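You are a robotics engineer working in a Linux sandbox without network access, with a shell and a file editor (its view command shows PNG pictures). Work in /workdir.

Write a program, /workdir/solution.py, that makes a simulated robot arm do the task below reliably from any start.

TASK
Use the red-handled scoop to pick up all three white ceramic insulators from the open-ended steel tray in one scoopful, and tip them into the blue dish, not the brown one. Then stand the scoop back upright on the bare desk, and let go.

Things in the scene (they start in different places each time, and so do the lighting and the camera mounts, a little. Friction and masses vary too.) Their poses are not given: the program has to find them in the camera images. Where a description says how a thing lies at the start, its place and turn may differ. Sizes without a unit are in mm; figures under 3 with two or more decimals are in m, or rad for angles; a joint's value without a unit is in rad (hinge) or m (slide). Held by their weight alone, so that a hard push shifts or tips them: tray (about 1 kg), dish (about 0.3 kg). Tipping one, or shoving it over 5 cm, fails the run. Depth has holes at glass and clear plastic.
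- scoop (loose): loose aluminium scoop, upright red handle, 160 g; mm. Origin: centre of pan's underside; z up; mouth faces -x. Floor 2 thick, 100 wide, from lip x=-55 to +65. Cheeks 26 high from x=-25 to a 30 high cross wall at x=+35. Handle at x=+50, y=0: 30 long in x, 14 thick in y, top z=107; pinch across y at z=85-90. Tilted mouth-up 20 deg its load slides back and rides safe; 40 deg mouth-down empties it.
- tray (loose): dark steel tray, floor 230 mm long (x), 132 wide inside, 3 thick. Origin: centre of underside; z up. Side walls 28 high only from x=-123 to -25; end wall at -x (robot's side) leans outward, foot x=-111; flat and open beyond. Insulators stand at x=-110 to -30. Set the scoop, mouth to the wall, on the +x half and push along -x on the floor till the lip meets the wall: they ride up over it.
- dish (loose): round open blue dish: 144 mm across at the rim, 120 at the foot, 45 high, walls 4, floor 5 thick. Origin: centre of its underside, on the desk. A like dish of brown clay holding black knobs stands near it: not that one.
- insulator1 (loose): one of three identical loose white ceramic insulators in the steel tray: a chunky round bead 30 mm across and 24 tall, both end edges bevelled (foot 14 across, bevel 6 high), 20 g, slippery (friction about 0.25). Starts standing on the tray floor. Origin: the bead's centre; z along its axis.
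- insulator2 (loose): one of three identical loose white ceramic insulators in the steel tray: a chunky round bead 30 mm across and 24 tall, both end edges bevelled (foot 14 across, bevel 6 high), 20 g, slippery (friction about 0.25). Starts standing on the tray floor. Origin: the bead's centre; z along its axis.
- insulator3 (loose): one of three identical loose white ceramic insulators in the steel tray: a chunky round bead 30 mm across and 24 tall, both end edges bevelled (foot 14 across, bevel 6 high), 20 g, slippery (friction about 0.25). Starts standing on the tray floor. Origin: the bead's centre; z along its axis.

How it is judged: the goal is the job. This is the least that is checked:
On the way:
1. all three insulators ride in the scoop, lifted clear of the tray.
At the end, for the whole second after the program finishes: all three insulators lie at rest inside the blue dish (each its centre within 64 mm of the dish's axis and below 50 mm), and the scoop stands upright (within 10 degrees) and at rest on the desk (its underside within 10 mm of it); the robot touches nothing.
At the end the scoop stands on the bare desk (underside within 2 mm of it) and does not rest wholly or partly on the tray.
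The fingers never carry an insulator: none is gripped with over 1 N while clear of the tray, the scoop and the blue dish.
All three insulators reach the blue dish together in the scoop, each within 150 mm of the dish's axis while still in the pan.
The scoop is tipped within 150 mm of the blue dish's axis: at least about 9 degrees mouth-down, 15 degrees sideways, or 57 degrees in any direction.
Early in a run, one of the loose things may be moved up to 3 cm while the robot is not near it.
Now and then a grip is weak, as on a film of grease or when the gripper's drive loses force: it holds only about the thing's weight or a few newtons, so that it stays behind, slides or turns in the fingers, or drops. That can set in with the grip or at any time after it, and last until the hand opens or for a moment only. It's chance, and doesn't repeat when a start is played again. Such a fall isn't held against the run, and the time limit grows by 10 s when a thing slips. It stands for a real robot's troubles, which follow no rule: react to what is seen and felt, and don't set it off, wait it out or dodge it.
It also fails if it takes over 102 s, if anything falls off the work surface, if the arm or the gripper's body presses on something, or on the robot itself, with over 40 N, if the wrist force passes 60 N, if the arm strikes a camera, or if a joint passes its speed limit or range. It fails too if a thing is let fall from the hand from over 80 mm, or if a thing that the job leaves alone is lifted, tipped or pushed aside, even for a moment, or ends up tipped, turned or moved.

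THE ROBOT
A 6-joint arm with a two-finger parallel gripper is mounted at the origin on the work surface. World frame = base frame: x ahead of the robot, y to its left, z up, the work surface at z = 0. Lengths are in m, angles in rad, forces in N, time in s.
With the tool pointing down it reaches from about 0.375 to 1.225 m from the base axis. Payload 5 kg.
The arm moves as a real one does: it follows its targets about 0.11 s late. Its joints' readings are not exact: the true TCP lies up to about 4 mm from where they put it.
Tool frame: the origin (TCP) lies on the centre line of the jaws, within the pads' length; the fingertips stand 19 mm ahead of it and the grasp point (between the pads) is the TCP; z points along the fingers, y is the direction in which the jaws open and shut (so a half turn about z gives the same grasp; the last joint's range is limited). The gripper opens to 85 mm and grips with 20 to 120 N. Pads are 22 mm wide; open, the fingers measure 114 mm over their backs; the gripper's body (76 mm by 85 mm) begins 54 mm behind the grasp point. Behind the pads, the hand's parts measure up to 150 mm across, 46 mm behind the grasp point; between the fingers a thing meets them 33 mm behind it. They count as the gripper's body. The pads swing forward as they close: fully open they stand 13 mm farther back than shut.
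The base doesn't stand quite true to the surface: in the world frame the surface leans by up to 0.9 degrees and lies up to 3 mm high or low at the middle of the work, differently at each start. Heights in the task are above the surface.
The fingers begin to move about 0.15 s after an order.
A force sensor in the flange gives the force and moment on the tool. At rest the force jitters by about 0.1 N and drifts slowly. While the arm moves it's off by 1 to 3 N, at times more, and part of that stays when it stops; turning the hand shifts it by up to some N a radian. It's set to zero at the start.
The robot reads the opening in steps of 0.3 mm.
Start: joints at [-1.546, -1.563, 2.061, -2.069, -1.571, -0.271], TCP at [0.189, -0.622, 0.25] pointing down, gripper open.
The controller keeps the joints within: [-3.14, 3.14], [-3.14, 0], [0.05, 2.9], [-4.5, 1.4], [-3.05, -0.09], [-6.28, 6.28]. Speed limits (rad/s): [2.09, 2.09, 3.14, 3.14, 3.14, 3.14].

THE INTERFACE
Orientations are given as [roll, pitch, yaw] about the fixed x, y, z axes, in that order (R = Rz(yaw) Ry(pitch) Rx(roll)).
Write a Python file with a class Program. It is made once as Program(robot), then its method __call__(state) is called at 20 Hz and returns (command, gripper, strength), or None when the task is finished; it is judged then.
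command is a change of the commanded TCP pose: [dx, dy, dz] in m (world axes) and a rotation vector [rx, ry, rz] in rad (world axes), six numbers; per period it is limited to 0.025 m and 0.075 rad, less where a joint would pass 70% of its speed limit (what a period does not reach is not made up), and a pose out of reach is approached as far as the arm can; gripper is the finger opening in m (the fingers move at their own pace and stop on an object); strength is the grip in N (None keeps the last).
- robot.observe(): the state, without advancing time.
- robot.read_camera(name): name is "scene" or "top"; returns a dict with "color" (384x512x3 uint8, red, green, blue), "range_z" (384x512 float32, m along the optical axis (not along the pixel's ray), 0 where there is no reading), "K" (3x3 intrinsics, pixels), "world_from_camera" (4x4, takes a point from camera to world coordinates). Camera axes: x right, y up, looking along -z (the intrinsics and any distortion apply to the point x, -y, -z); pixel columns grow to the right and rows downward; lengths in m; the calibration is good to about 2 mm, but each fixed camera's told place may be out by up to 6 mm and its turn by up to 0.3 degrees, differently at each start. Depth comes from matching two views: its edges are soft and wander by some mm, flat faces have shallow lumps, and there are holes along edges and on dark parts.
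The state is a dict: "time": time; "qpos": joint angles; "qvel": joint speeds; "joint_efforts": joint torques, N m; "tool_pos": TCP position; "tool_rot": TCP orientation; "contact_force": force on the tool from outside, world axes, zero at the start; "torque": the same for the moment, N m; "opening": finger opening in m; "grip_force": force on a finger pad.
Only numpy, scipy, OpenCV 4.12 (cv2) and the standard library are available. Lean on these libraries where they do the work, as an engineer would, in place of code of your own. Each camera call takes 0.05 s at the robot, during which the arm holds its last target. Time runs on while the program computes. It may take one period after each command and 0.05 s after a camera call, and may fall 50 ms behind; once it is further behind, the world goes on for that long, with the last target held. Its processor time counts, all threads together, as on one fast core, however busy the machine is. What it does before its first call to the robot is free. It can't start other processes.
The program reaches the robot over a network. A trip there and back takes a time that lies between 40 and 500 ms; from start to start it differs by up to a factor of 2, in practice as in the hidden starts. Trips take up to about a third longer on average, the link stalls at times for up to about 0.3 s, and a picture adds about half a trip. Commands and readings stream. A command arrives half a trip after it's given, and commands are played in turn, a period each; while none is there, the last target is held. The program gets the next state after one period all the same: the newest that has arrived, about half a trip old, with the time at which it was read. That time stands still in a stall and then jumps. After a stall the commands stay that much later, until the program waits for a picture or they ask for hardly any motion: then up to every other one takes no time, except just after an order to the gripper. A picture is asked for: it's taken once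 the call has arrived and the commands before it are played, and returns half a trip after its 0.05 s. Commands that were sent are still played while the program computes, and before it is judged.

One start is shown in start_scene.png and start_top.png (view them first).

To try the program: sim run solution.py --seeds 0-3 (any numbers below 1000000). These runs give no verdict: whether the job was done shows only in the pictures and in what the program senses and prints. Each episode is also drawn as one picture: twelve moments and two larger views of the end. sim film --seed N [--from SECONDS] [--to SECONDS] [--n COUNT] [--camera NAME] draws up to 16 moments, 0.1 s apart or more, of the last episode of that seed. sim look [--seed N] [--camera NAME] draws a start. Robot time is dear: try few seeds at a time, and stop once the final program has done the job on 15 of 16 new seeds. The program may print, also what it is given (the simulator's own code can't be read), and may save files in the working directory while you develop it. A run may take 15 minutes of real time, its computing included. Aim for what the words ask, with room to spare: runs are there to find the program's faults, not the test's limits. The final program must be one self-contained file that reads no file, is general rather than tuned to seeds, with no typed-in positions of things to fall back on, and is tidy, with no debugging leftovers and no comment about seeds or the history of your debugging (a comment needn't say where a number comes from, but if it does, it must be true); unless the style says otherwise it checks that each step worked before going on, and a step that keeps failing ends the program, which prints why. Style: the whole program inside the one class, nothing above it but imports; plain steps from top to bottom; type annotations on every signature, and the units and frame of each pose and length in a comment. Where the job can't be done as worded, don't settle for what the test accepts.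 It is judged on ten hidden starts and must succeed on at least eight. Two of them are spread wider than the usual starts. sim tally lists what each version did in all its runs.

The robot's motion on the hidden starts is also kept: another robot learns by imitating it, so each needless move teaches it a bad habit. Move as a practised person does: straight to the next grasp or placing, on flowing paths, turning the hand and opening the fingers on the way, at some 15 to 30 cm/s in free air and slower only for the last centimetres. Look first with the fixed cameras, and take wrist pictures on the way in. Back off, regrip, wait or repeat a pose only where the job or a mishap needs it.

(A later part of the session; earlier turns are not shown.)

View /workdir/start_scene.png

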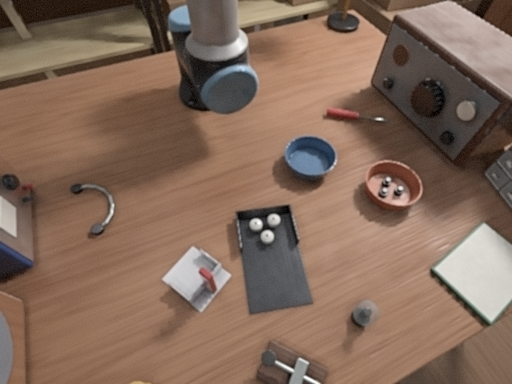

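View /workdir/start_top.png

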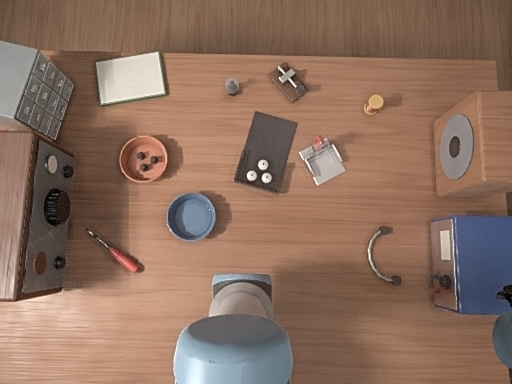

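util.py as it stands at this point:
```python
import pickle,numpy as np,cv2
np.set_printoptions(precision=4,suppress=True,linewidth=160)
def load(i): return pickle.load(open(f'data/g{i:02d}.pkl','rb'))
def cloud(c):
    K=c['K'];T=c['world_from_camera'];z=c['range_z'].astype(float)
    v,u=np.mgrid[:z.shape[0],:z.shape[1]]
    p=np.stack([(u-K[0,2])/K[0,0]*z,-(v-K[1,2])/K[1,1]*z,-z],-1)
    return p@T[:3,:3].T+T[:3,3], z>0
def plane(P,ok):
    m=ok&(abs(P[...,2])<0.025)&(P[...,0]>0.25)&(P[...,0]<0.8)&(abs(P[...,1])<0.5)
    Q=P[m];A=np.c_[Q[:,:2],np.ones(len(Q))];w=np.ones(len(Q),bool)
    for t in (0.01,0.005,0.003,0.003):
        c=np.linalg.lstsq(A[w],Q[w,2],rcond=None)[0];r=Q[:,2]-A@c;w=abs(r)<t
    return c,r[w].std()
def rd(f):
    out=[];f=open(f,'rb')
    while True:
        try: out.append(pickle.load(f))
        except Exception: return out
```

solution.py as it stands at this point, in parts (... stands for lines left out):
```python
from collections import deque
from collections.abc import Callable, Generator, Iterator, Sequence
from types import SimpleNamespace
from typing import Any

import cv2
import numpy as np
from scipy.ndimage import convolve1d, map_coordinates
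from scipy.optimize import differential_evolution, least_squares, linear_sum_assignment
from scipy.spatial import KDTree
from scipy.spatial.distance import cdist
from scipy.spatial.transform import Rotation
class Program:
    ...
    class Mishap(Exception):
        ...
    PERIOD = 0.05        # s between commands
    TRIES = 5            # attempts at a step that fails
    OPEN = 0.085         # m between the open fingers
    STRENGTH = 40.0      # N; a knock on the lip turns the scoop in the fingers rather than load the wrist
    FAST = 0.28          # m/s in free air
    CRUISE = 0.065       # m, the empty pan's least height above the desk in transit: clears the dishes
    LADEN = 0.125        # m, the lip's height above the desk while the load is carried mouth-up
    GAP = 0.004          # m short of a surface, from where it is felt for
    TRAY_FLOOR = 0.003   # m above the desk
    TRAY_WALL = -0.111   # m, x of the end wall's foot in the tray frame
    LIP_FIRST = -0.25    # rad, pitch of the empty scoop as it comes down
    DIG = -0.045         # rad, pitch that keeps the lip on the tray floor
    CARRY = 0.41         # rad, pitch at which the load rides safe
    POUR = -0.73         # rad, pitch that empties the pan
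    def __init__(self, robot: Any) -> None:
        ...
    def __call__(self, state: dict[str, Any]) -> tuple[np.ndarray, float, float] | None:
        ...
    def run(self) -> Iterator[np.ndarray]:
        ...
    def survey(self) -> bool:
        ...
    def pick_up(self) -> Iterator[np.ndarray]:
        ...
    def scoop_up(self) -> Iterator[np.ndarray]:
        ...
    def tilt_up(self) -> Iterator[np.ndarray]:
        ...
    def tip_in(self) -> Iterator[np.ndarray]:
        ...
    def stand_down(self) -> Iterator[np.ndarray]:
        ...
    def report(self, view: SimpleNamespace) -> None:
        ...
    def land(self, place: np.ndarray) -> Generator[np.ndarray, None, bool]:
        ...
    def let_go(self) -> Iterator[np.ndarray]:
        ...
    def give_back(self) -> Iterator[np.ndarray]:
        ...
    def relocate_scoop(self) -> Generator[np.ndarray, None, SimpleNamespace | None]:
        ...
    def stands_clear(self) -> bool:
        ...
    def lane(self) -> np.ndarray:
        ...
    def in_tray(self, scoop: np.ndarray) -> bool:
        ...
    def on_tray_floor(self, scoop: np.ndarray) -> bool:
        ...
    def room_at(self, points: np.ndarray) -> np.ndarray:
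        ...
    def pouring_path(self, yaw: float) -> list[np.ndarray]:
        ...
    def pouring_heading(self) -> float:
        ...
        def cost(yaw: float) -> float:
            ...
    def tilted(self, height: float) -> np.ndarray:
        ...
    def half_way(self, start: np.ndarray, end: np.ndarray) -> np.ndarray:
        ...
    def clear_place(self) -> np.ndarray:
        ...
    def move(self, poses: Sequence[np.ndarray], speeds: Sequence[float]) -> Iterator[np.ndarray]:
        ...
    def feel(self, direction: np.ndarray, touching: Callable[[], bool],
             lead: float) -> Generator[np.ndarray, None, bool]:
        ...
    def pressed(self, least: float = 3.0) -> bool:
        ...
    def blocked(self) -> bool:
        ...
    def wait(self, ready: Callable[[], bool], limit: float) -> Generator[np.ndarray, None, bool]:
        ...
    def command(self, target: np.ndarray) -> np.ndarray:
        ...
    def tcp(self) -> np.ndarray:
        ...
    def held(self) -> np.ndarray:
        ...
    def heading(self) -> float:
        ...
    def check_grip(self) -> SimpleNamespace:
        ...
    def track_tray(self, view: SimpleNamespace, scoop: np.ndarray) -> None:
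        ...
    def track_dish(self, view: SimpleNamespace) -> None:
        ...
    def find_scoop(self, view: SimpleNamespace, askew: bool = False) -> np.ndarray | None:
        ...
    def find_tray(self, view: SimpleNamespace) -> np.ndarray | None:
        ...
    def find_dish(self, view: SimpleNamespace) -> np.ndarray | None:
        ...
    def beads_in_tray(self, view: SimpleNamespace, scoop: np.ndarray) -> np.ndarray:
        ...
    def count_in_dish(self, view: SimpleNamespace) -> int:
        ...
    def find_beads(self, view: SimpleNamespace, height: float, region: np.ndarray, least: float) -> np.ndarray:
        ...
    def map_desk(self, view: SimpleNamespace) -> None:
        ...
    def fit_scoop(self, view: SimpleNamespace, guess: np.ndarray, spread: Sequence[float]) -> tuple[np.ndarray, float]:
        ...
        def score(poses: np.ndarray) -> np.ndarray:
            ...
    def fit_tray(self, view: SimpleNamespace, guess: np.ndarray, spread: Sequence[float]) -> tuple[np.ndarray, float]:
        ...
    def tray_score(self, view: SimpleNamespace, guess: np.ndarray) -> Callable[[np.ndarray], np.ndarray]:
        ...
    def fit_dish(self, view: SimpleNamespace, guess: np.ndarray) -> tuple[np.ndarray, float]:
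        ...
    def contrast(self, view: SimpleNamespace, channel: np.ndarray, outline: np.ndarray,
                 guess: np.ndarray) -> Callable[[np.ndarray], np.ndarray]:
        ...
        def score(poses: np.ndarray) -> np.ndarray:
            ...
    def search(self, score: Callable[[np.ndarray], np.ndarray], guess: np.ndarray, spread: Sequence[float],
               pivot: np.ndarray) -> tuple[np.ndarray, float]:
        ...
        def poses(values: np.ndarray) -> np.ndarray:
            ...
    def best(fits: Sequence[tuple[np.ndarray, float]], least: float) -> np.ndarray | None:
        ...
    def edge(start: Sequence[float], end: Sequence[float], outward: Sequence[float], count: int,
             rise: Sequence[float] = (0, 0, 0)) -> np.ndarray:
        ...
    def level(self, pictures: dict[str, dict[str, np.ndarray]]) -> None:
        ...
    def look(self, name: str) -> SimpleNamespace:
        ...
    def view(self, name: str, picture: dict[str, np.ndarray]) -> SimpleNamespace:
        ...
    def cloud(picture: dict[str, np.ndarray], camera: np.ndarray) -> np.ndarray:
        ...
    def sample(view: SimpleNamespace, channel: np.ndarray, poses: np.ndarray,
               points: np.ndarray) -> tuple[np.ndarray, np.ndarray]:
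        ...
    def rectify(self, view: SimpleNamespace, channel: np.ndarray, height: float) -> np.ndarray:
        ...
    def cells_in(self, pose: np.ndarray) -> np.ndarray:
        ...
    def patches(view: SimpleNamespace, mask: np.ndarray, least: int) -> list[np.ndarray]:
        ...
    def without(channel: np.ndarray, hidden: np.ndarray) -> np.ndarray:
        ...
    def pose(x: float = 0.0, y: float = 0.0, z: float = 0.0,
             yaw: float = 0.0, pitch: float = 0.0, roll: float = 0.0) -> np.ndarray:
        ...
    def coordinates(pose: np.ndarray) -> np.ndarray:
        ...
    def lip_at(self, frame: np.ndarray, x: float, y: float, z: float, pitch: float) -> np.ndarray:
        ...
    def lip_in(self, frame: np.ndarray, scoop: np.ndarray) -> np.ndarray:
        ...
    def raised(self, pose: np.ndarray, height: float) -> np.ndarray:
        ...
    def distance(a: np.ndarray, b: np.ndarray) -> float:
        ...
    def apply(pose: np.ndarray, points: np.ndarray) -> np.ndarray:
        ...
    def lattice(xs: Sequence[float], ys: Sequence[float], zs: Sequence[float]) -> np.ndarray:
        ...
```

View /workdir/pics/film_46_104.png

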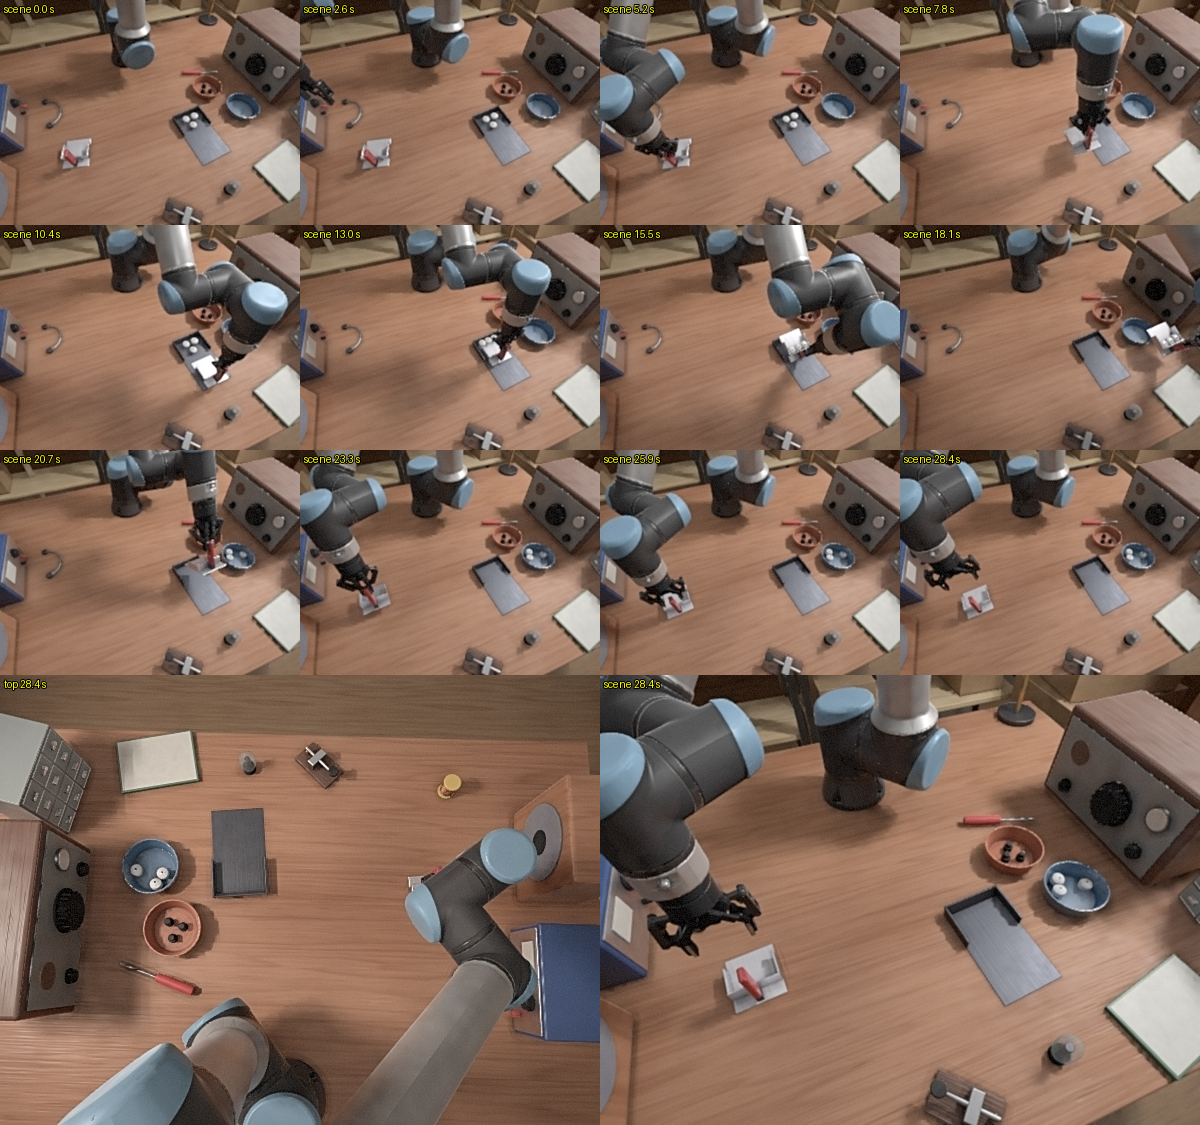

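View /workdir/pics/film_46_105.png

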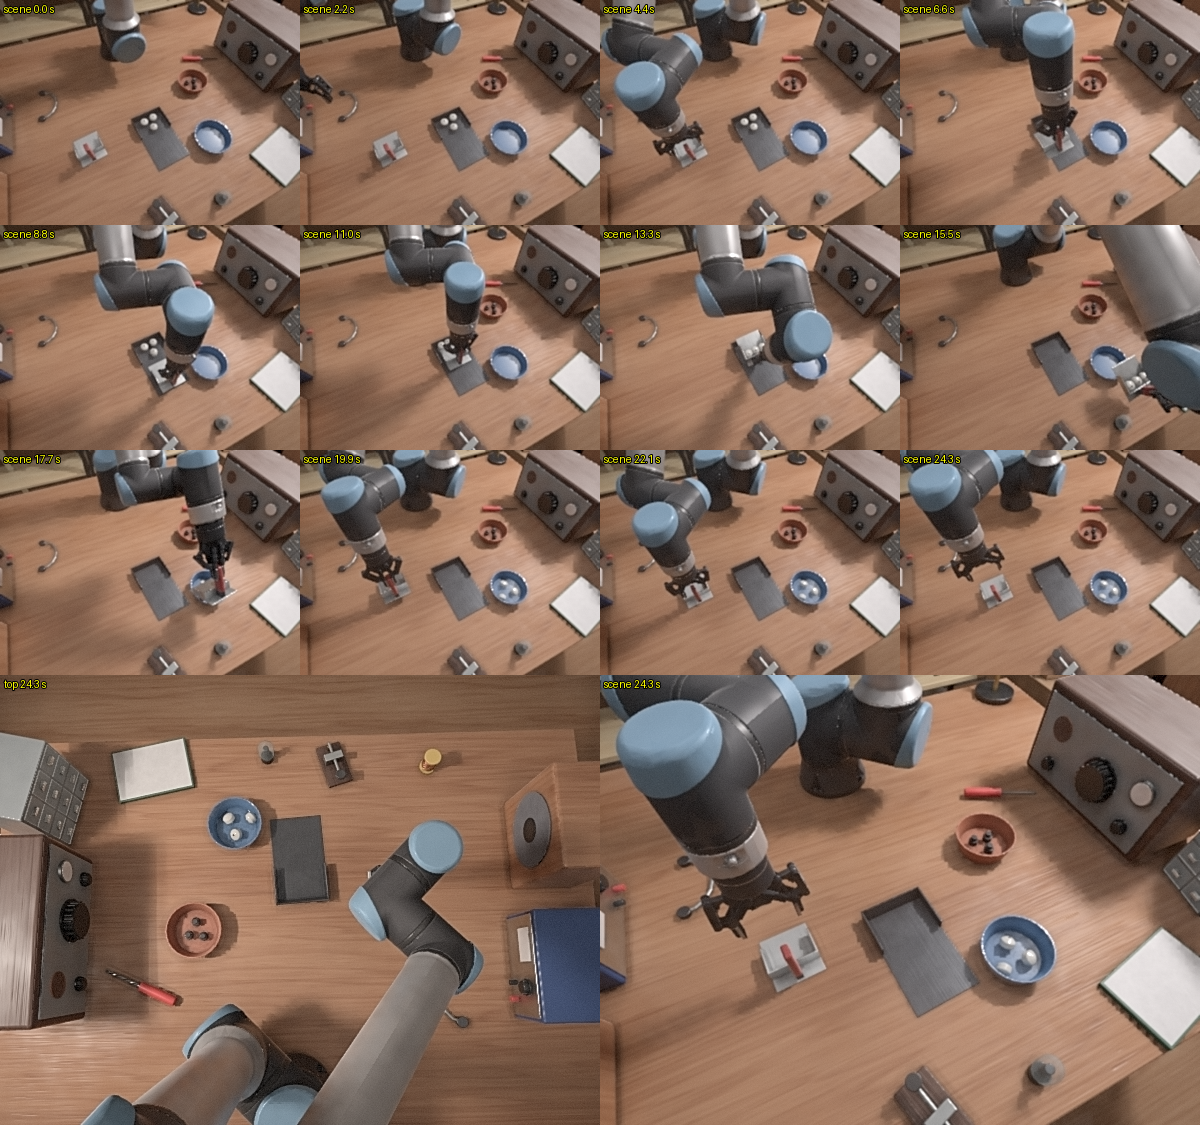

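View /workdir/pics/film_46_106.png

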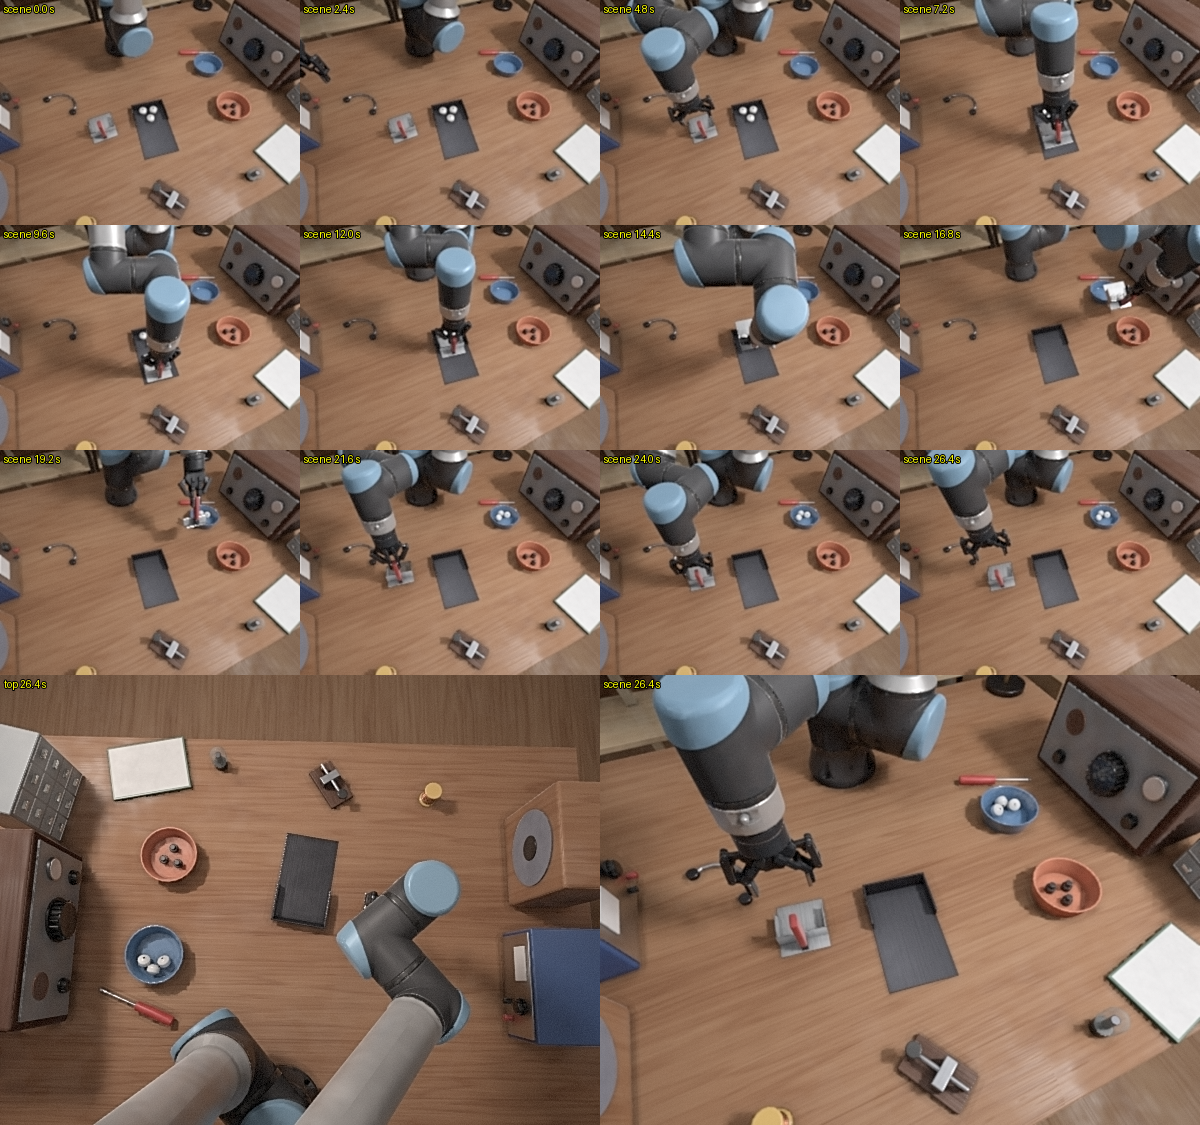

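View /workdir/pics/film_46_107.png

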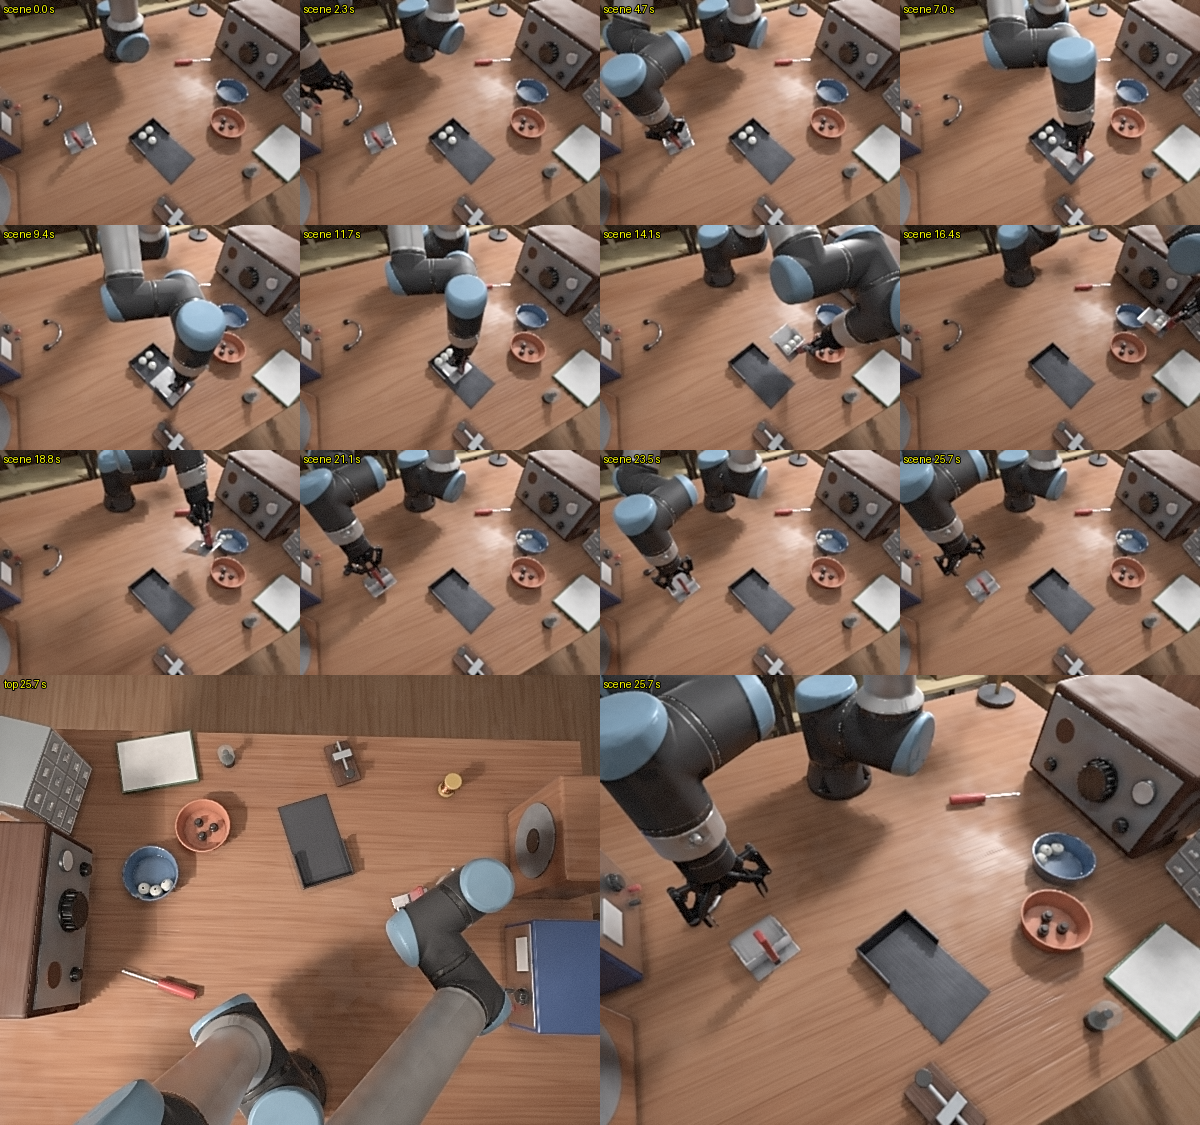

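```bash
cd /workdir && cat kin.py | head -60; python3 - <<'E'
from util import *
import glob
for f in sorted(glob.glob('old/r22*'))[:2]:
    for r in rd(f):
        if r[0]=='p' and r[1]=='survey': print(r[2],r[4][:3,3].round(3))
E
```

```bash
cd /workdir && sim run solution.py --seeds 108-111
```

```text
from util import *
from solution import Program
from scipy.spatial.transform import Rotation as Ro
def chain(q):
    d=[.1807,0,0,.17415,.11985,.11655+.1536];a=[0,-.6127,-.57155,0,0,0];al=[np.pi/2,0,0,np.pi/2,-np.pi/2,0]
    T=np.diag([-1.,-1,1,1]);o=[T]
    for i in range(6):
        c,s,ca,sa=np.cos(q[i]),np.sin(q[i]),np.cos(al[i]),np.sin(al[i])
        T=T@np.array([[c,-s*ca,s*sa,a[i]*c],[s,c*ca,-c*sa,a[i]*s],[0,sa,ca,d[i]],[0,0,0,1]]);o.append(T)
    return o
class R:
    def __init__(s,d): s.d=d
    def read_camera(s,n): return s.d[n]
    def observe(s): return s.d['state']
def ik(q,T):
    for _ in range(3):
        o=chain(q);E=o[-1]@OFF;e=np.r_[T[:3,3]-E[:3,3],Ro.from_matrix(T[:3,:3]@E[:3,:3].T).as_rotvec()]
        J=np.array([np.r_[np.cross(x[:3,2],E[:3,3]-x[:3,3]),x[:3,2]] for x in o[:6]]).T;q=q+np.linalg.solve(J,e)
    return q,o
d=load(0);rng=np.random.default_rng(0);res=[]
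P=Program(R(d));P.state=d['state'];P.survey();t0=P.target;OFF=np.linalg.inv(chain(d['state']['qpos'])[-1])@t0
P.look=lambda n:None;P.fit_scoop=lambda v,g,s:(g,1);P.track=lambda v:None;P.check_grip=lambda:None;P.beads_in_tray=lambda v:np.zeros((0,2))
P.wait=lambda *a:(yield from ()) or True;P.feel=P.wait;P.pressed=lambda *a:False;P.room[:]=1
P.state=dict(P.state,opening=.0136,grip_force=40)
from scipy.spatial import KDTree
pts=P.tall_things.data;P.tall_things=KDTree(pts[abs(pts[:,1])>.48])
for k in range(120):
    P.target=t0;P.grip=P.proper_grip;P.holding=P.aloft=P.pushed=P.loaded=P.poured=False
    U=lambda a,b:a+(b-a)*rng.beta(.5,.5)
    P.scoop=P.pose(U(.34,.68),U(-.46,-.15),yaw=U(-1,1));P.home=P.scoop[:3,3];P.tray=P.pose(U(.47,.72),U(-.16,.17),yaw=U(-.7,.6));P.dish=P.pose(U(.3,.68),U(.14,.43))
    if np.linalg.norm(P.dish[:2,3])<.41 or np.linalg.norm(P.home)<.39: continue
    q=d['state']['qpos'].copy();w=dict(sp=0,el=0,st=0,room=1,q5=(0,-9))
    for nm in('pick_up','scoop_up','tilt_up','tip_in','stand_down'):
        for c in getattr(P,nm)():
            q2,o=ik(q,P.target);sp=(abs(q2-q)/.05/[2.09,2.09,3.14,3.14,3.14,3.14]).max();q=q2
            if sp>w['sp']:w['sp']=sp;w['at']=nm
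            w['el']=max(w['el'],q[2]);w['st']=max(w['st'],np.linalg.norm(c[3:])/.075,np.linalg.norm(c[:3])/.025)
            ax=np.vstack([P.apply(P.target,P.lattice((0,),(0,),(0,-.07,-.15,-.27))),o[4][:3,3],o[3][:3,3]])
            r=P.tall_things.query(ax)[0].min()
            if nm!='pick_up' and r<w['room']:w['room']=r;w['rat']=nm
    res.append((w['sp'],w['el'],w['st'],w['room'],w['at'],w['rat'],P.dish[:2,3].round(2),P.home[:2].round(2),round(P.coordinates(P.tray)[3],2),round(P.heading(),2)))
for i,sg in((0,-1),(1,-1),(2,-1),(3,1)):
    for r in sorted(res,key=lambda r:sg*r[i])[:4]: print(np.round(r[:4],3),*r[4:])
    print()
top [ 0.303 -0.041  1.196]
scene [ 0.894 -0.205  0.661]
top [ 0.301 -0.039  1.196]
top [ 0.287 -0.     1.219]
scene [ 0.885 -0.173  0.68 ]
top [ 0.287 -0.001  1.219]
```

```text
seed 108: ran (27.32 s, 0.68 s of it while the program computed)
  peaks (forces smoothed over 0.04 s; joint_speed as a share of its limit): {'wrist_N': 9.25, 'joint_speed': 0.42}
  printed:
    Done.
seed 109: ran (26.54 s, 0.72 s of it while the program computed)
  peaks (forces smoothed over 0.04 s; joint_speed as a share of its limit): {'wrist_N': 8.7, 'joint_speed': 0.4}
  printed:
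    Done.
seed 110: ran (26.08 s, 0.73 s of it while the program computed)
  peaks (forces smoothed over 0.04 s; joint_speed as a share of its limit): {'wrist_N': 7.69, 'joint_speed': 0.43}
  printed:
    Done.
seed 111: ran (27.37 s, 0.71 s of it while the program computed)
  peaks (forces smoothed over 0.04 s; joint_speed as a share of its limit): {'wrist_N': 8.97, 'joint_speed': 0.43}
  printed:
    Done.
seed 108 drawn, picture: /workdir/pics/film_50_108.png
seed 109 drawn, picture: /workdir/pics/film_50_109.png
seed 110 drawn, picture: /workdir/pics/film_50_110.png
seed 111 drawn, picture: /workdir/pics/film_50_111.png
4 run
```

```bash
cd /workdir && python3 - <<'E'
s=open('kin.py').read()
s=s.replace("P.track=lambda v:None;P.check_grip=lambda:None;P.beads_in_tray=lambda v:np.zeros((0,2))","P.track_tray=lambda *a:None;P.track_dish=lambda *a:None;P.check_grip=lambda:SimpleNamespace(name='scene');P.beads_in_tray=lambda *a:np.zeros((0,2))")
s="from types import SimpleNamespace\n"+s
s=s.replace("            r=P.tall_things","""            js=np.array([x[:3,3] for x in o]);seg=np.vstack([np.linspace(js[i],js[i+1],12) for i in range(1,6)]+[np.linspace(js[i],js[i+1],12)-0.176*o[1][:3,2]*-1 for i in (1,)])
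            cd=min(np.linalg.norm(seg-cam,axis=1).min() for cam in ([0.885,-0.19,0.66],[0.3,-0.02,1.19]))
            if cd<w.get('cam',9):w['cam']=cd;w['cat']=nm
            r=P.tall_things""")
s=s.replace("res.append((w['sp'],w['el'],w['st'],w['room'],w['at'],w['rat'],","res.append((w['sp'],w['el'],w['cam'],w['room'],w['at'],w['cat'],P.tray[:2,3].round(2),").replace("(2,-1)","(2,1)")
open('kin2.py','w').write(s)
E
python3 kin2.py
```

View /workdir/pics/film_50_108.png

View /workdir/pics/film_50_109.png

View /workdir/pics/film_50_110.png

View /workdir/pics/film_50_111.png

```text
[0.543 2.768 0.397 0.068] stand_down tip_in [ 0.48 -0.12] [0.3  0.36] [ 0.34 -0.46] 0.18 0.08
[0.513 2.748 0.346 0.071] stand_down scoop_up [0.63 0.17] [0.31 0.38] [ 0.55 -0.46] 0.54 0.04
[0.513 2.721 0.375 0.238] stand_down tip_in [ 0.61 -0.06] [0.34 0.26] [ 0.39 -0.3 ] 0.58 -0.42
[0.5   2.713 0.402 0.215] stand_down scoop_up [0.52 0.17] [0.32 0.3 ] [ 0.51 -0.22] 0.57 -0.23

[0.543 2.768 0.397 0.068] stand_down tip_in [ 0.48 -0.12] [0.3  0.36] [ 0.34 -0.46] 0.18 0.08
[0.513 2.748 0.346 0.071] stand_down scoop_up [0.63 0.17] [0.31 0.38] [ 0.55 -0.46] 0.54 0.04
[0.499 2.727 0.358 0.072] stand_down scoop_up [0.52 0.15] [0.32 0.3 ] [ 0.6  -0.46] 0.6 -0.3
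[0.513 2.721 0.375 0.238] stand_down tip_in [ 0.61 -0.06] [0.34 0.26] [ 0.39 -0.3 ] 0.58 -0.42

[0.403 2.506 0.24  0.24 ] tip_in tip_in [ 0.48 -0.08] [0.68 0.14] [ 0.61 -0.27] -0.57 -0.57
[0.387 2.607 0.249 0.29 ] tip_in tip_in [ 0.6  -0.08] [0.68 0.19] [ 0.38 -0.21] -0.6 -0.6
[0.446 2.582 0.255 0.281] tip_in tip_in [ 0.6  -0.16] [0.67 0.16] [ 0.48 -0.19] -0.08 -0.08
[0.417 2.548 0.257 0.112] tip_in tip_in [ 0.71 -0.16] [0.66 0.42] [ 0.65 -0.15] -0.18 -0.18

[0.436 2.561 0.274 0.064] tip_in tip_in [0.72 0.17] [0.63 0.17] [ 0.34 -0.46] -0.13 -0.13
[0.543 2.768 0.397 0.068] stand_down tip_in [ 0.48 -0.12] [0.3  0.36] [ 0.34 -0.46] 0.18 0.08
[0.412 2.669 0.284 0.07 ] stand_down tip_in [ 0.65 -0.16] [0.52 0.43] [ 0.35 -0.44] 0.05 -0.05
[0.513 2.748 0.346 0.071] stand_down scoop_up [0.63 0.17] [0.31 0.38] [ 0.55 -0.46] 0.54 0.04
```

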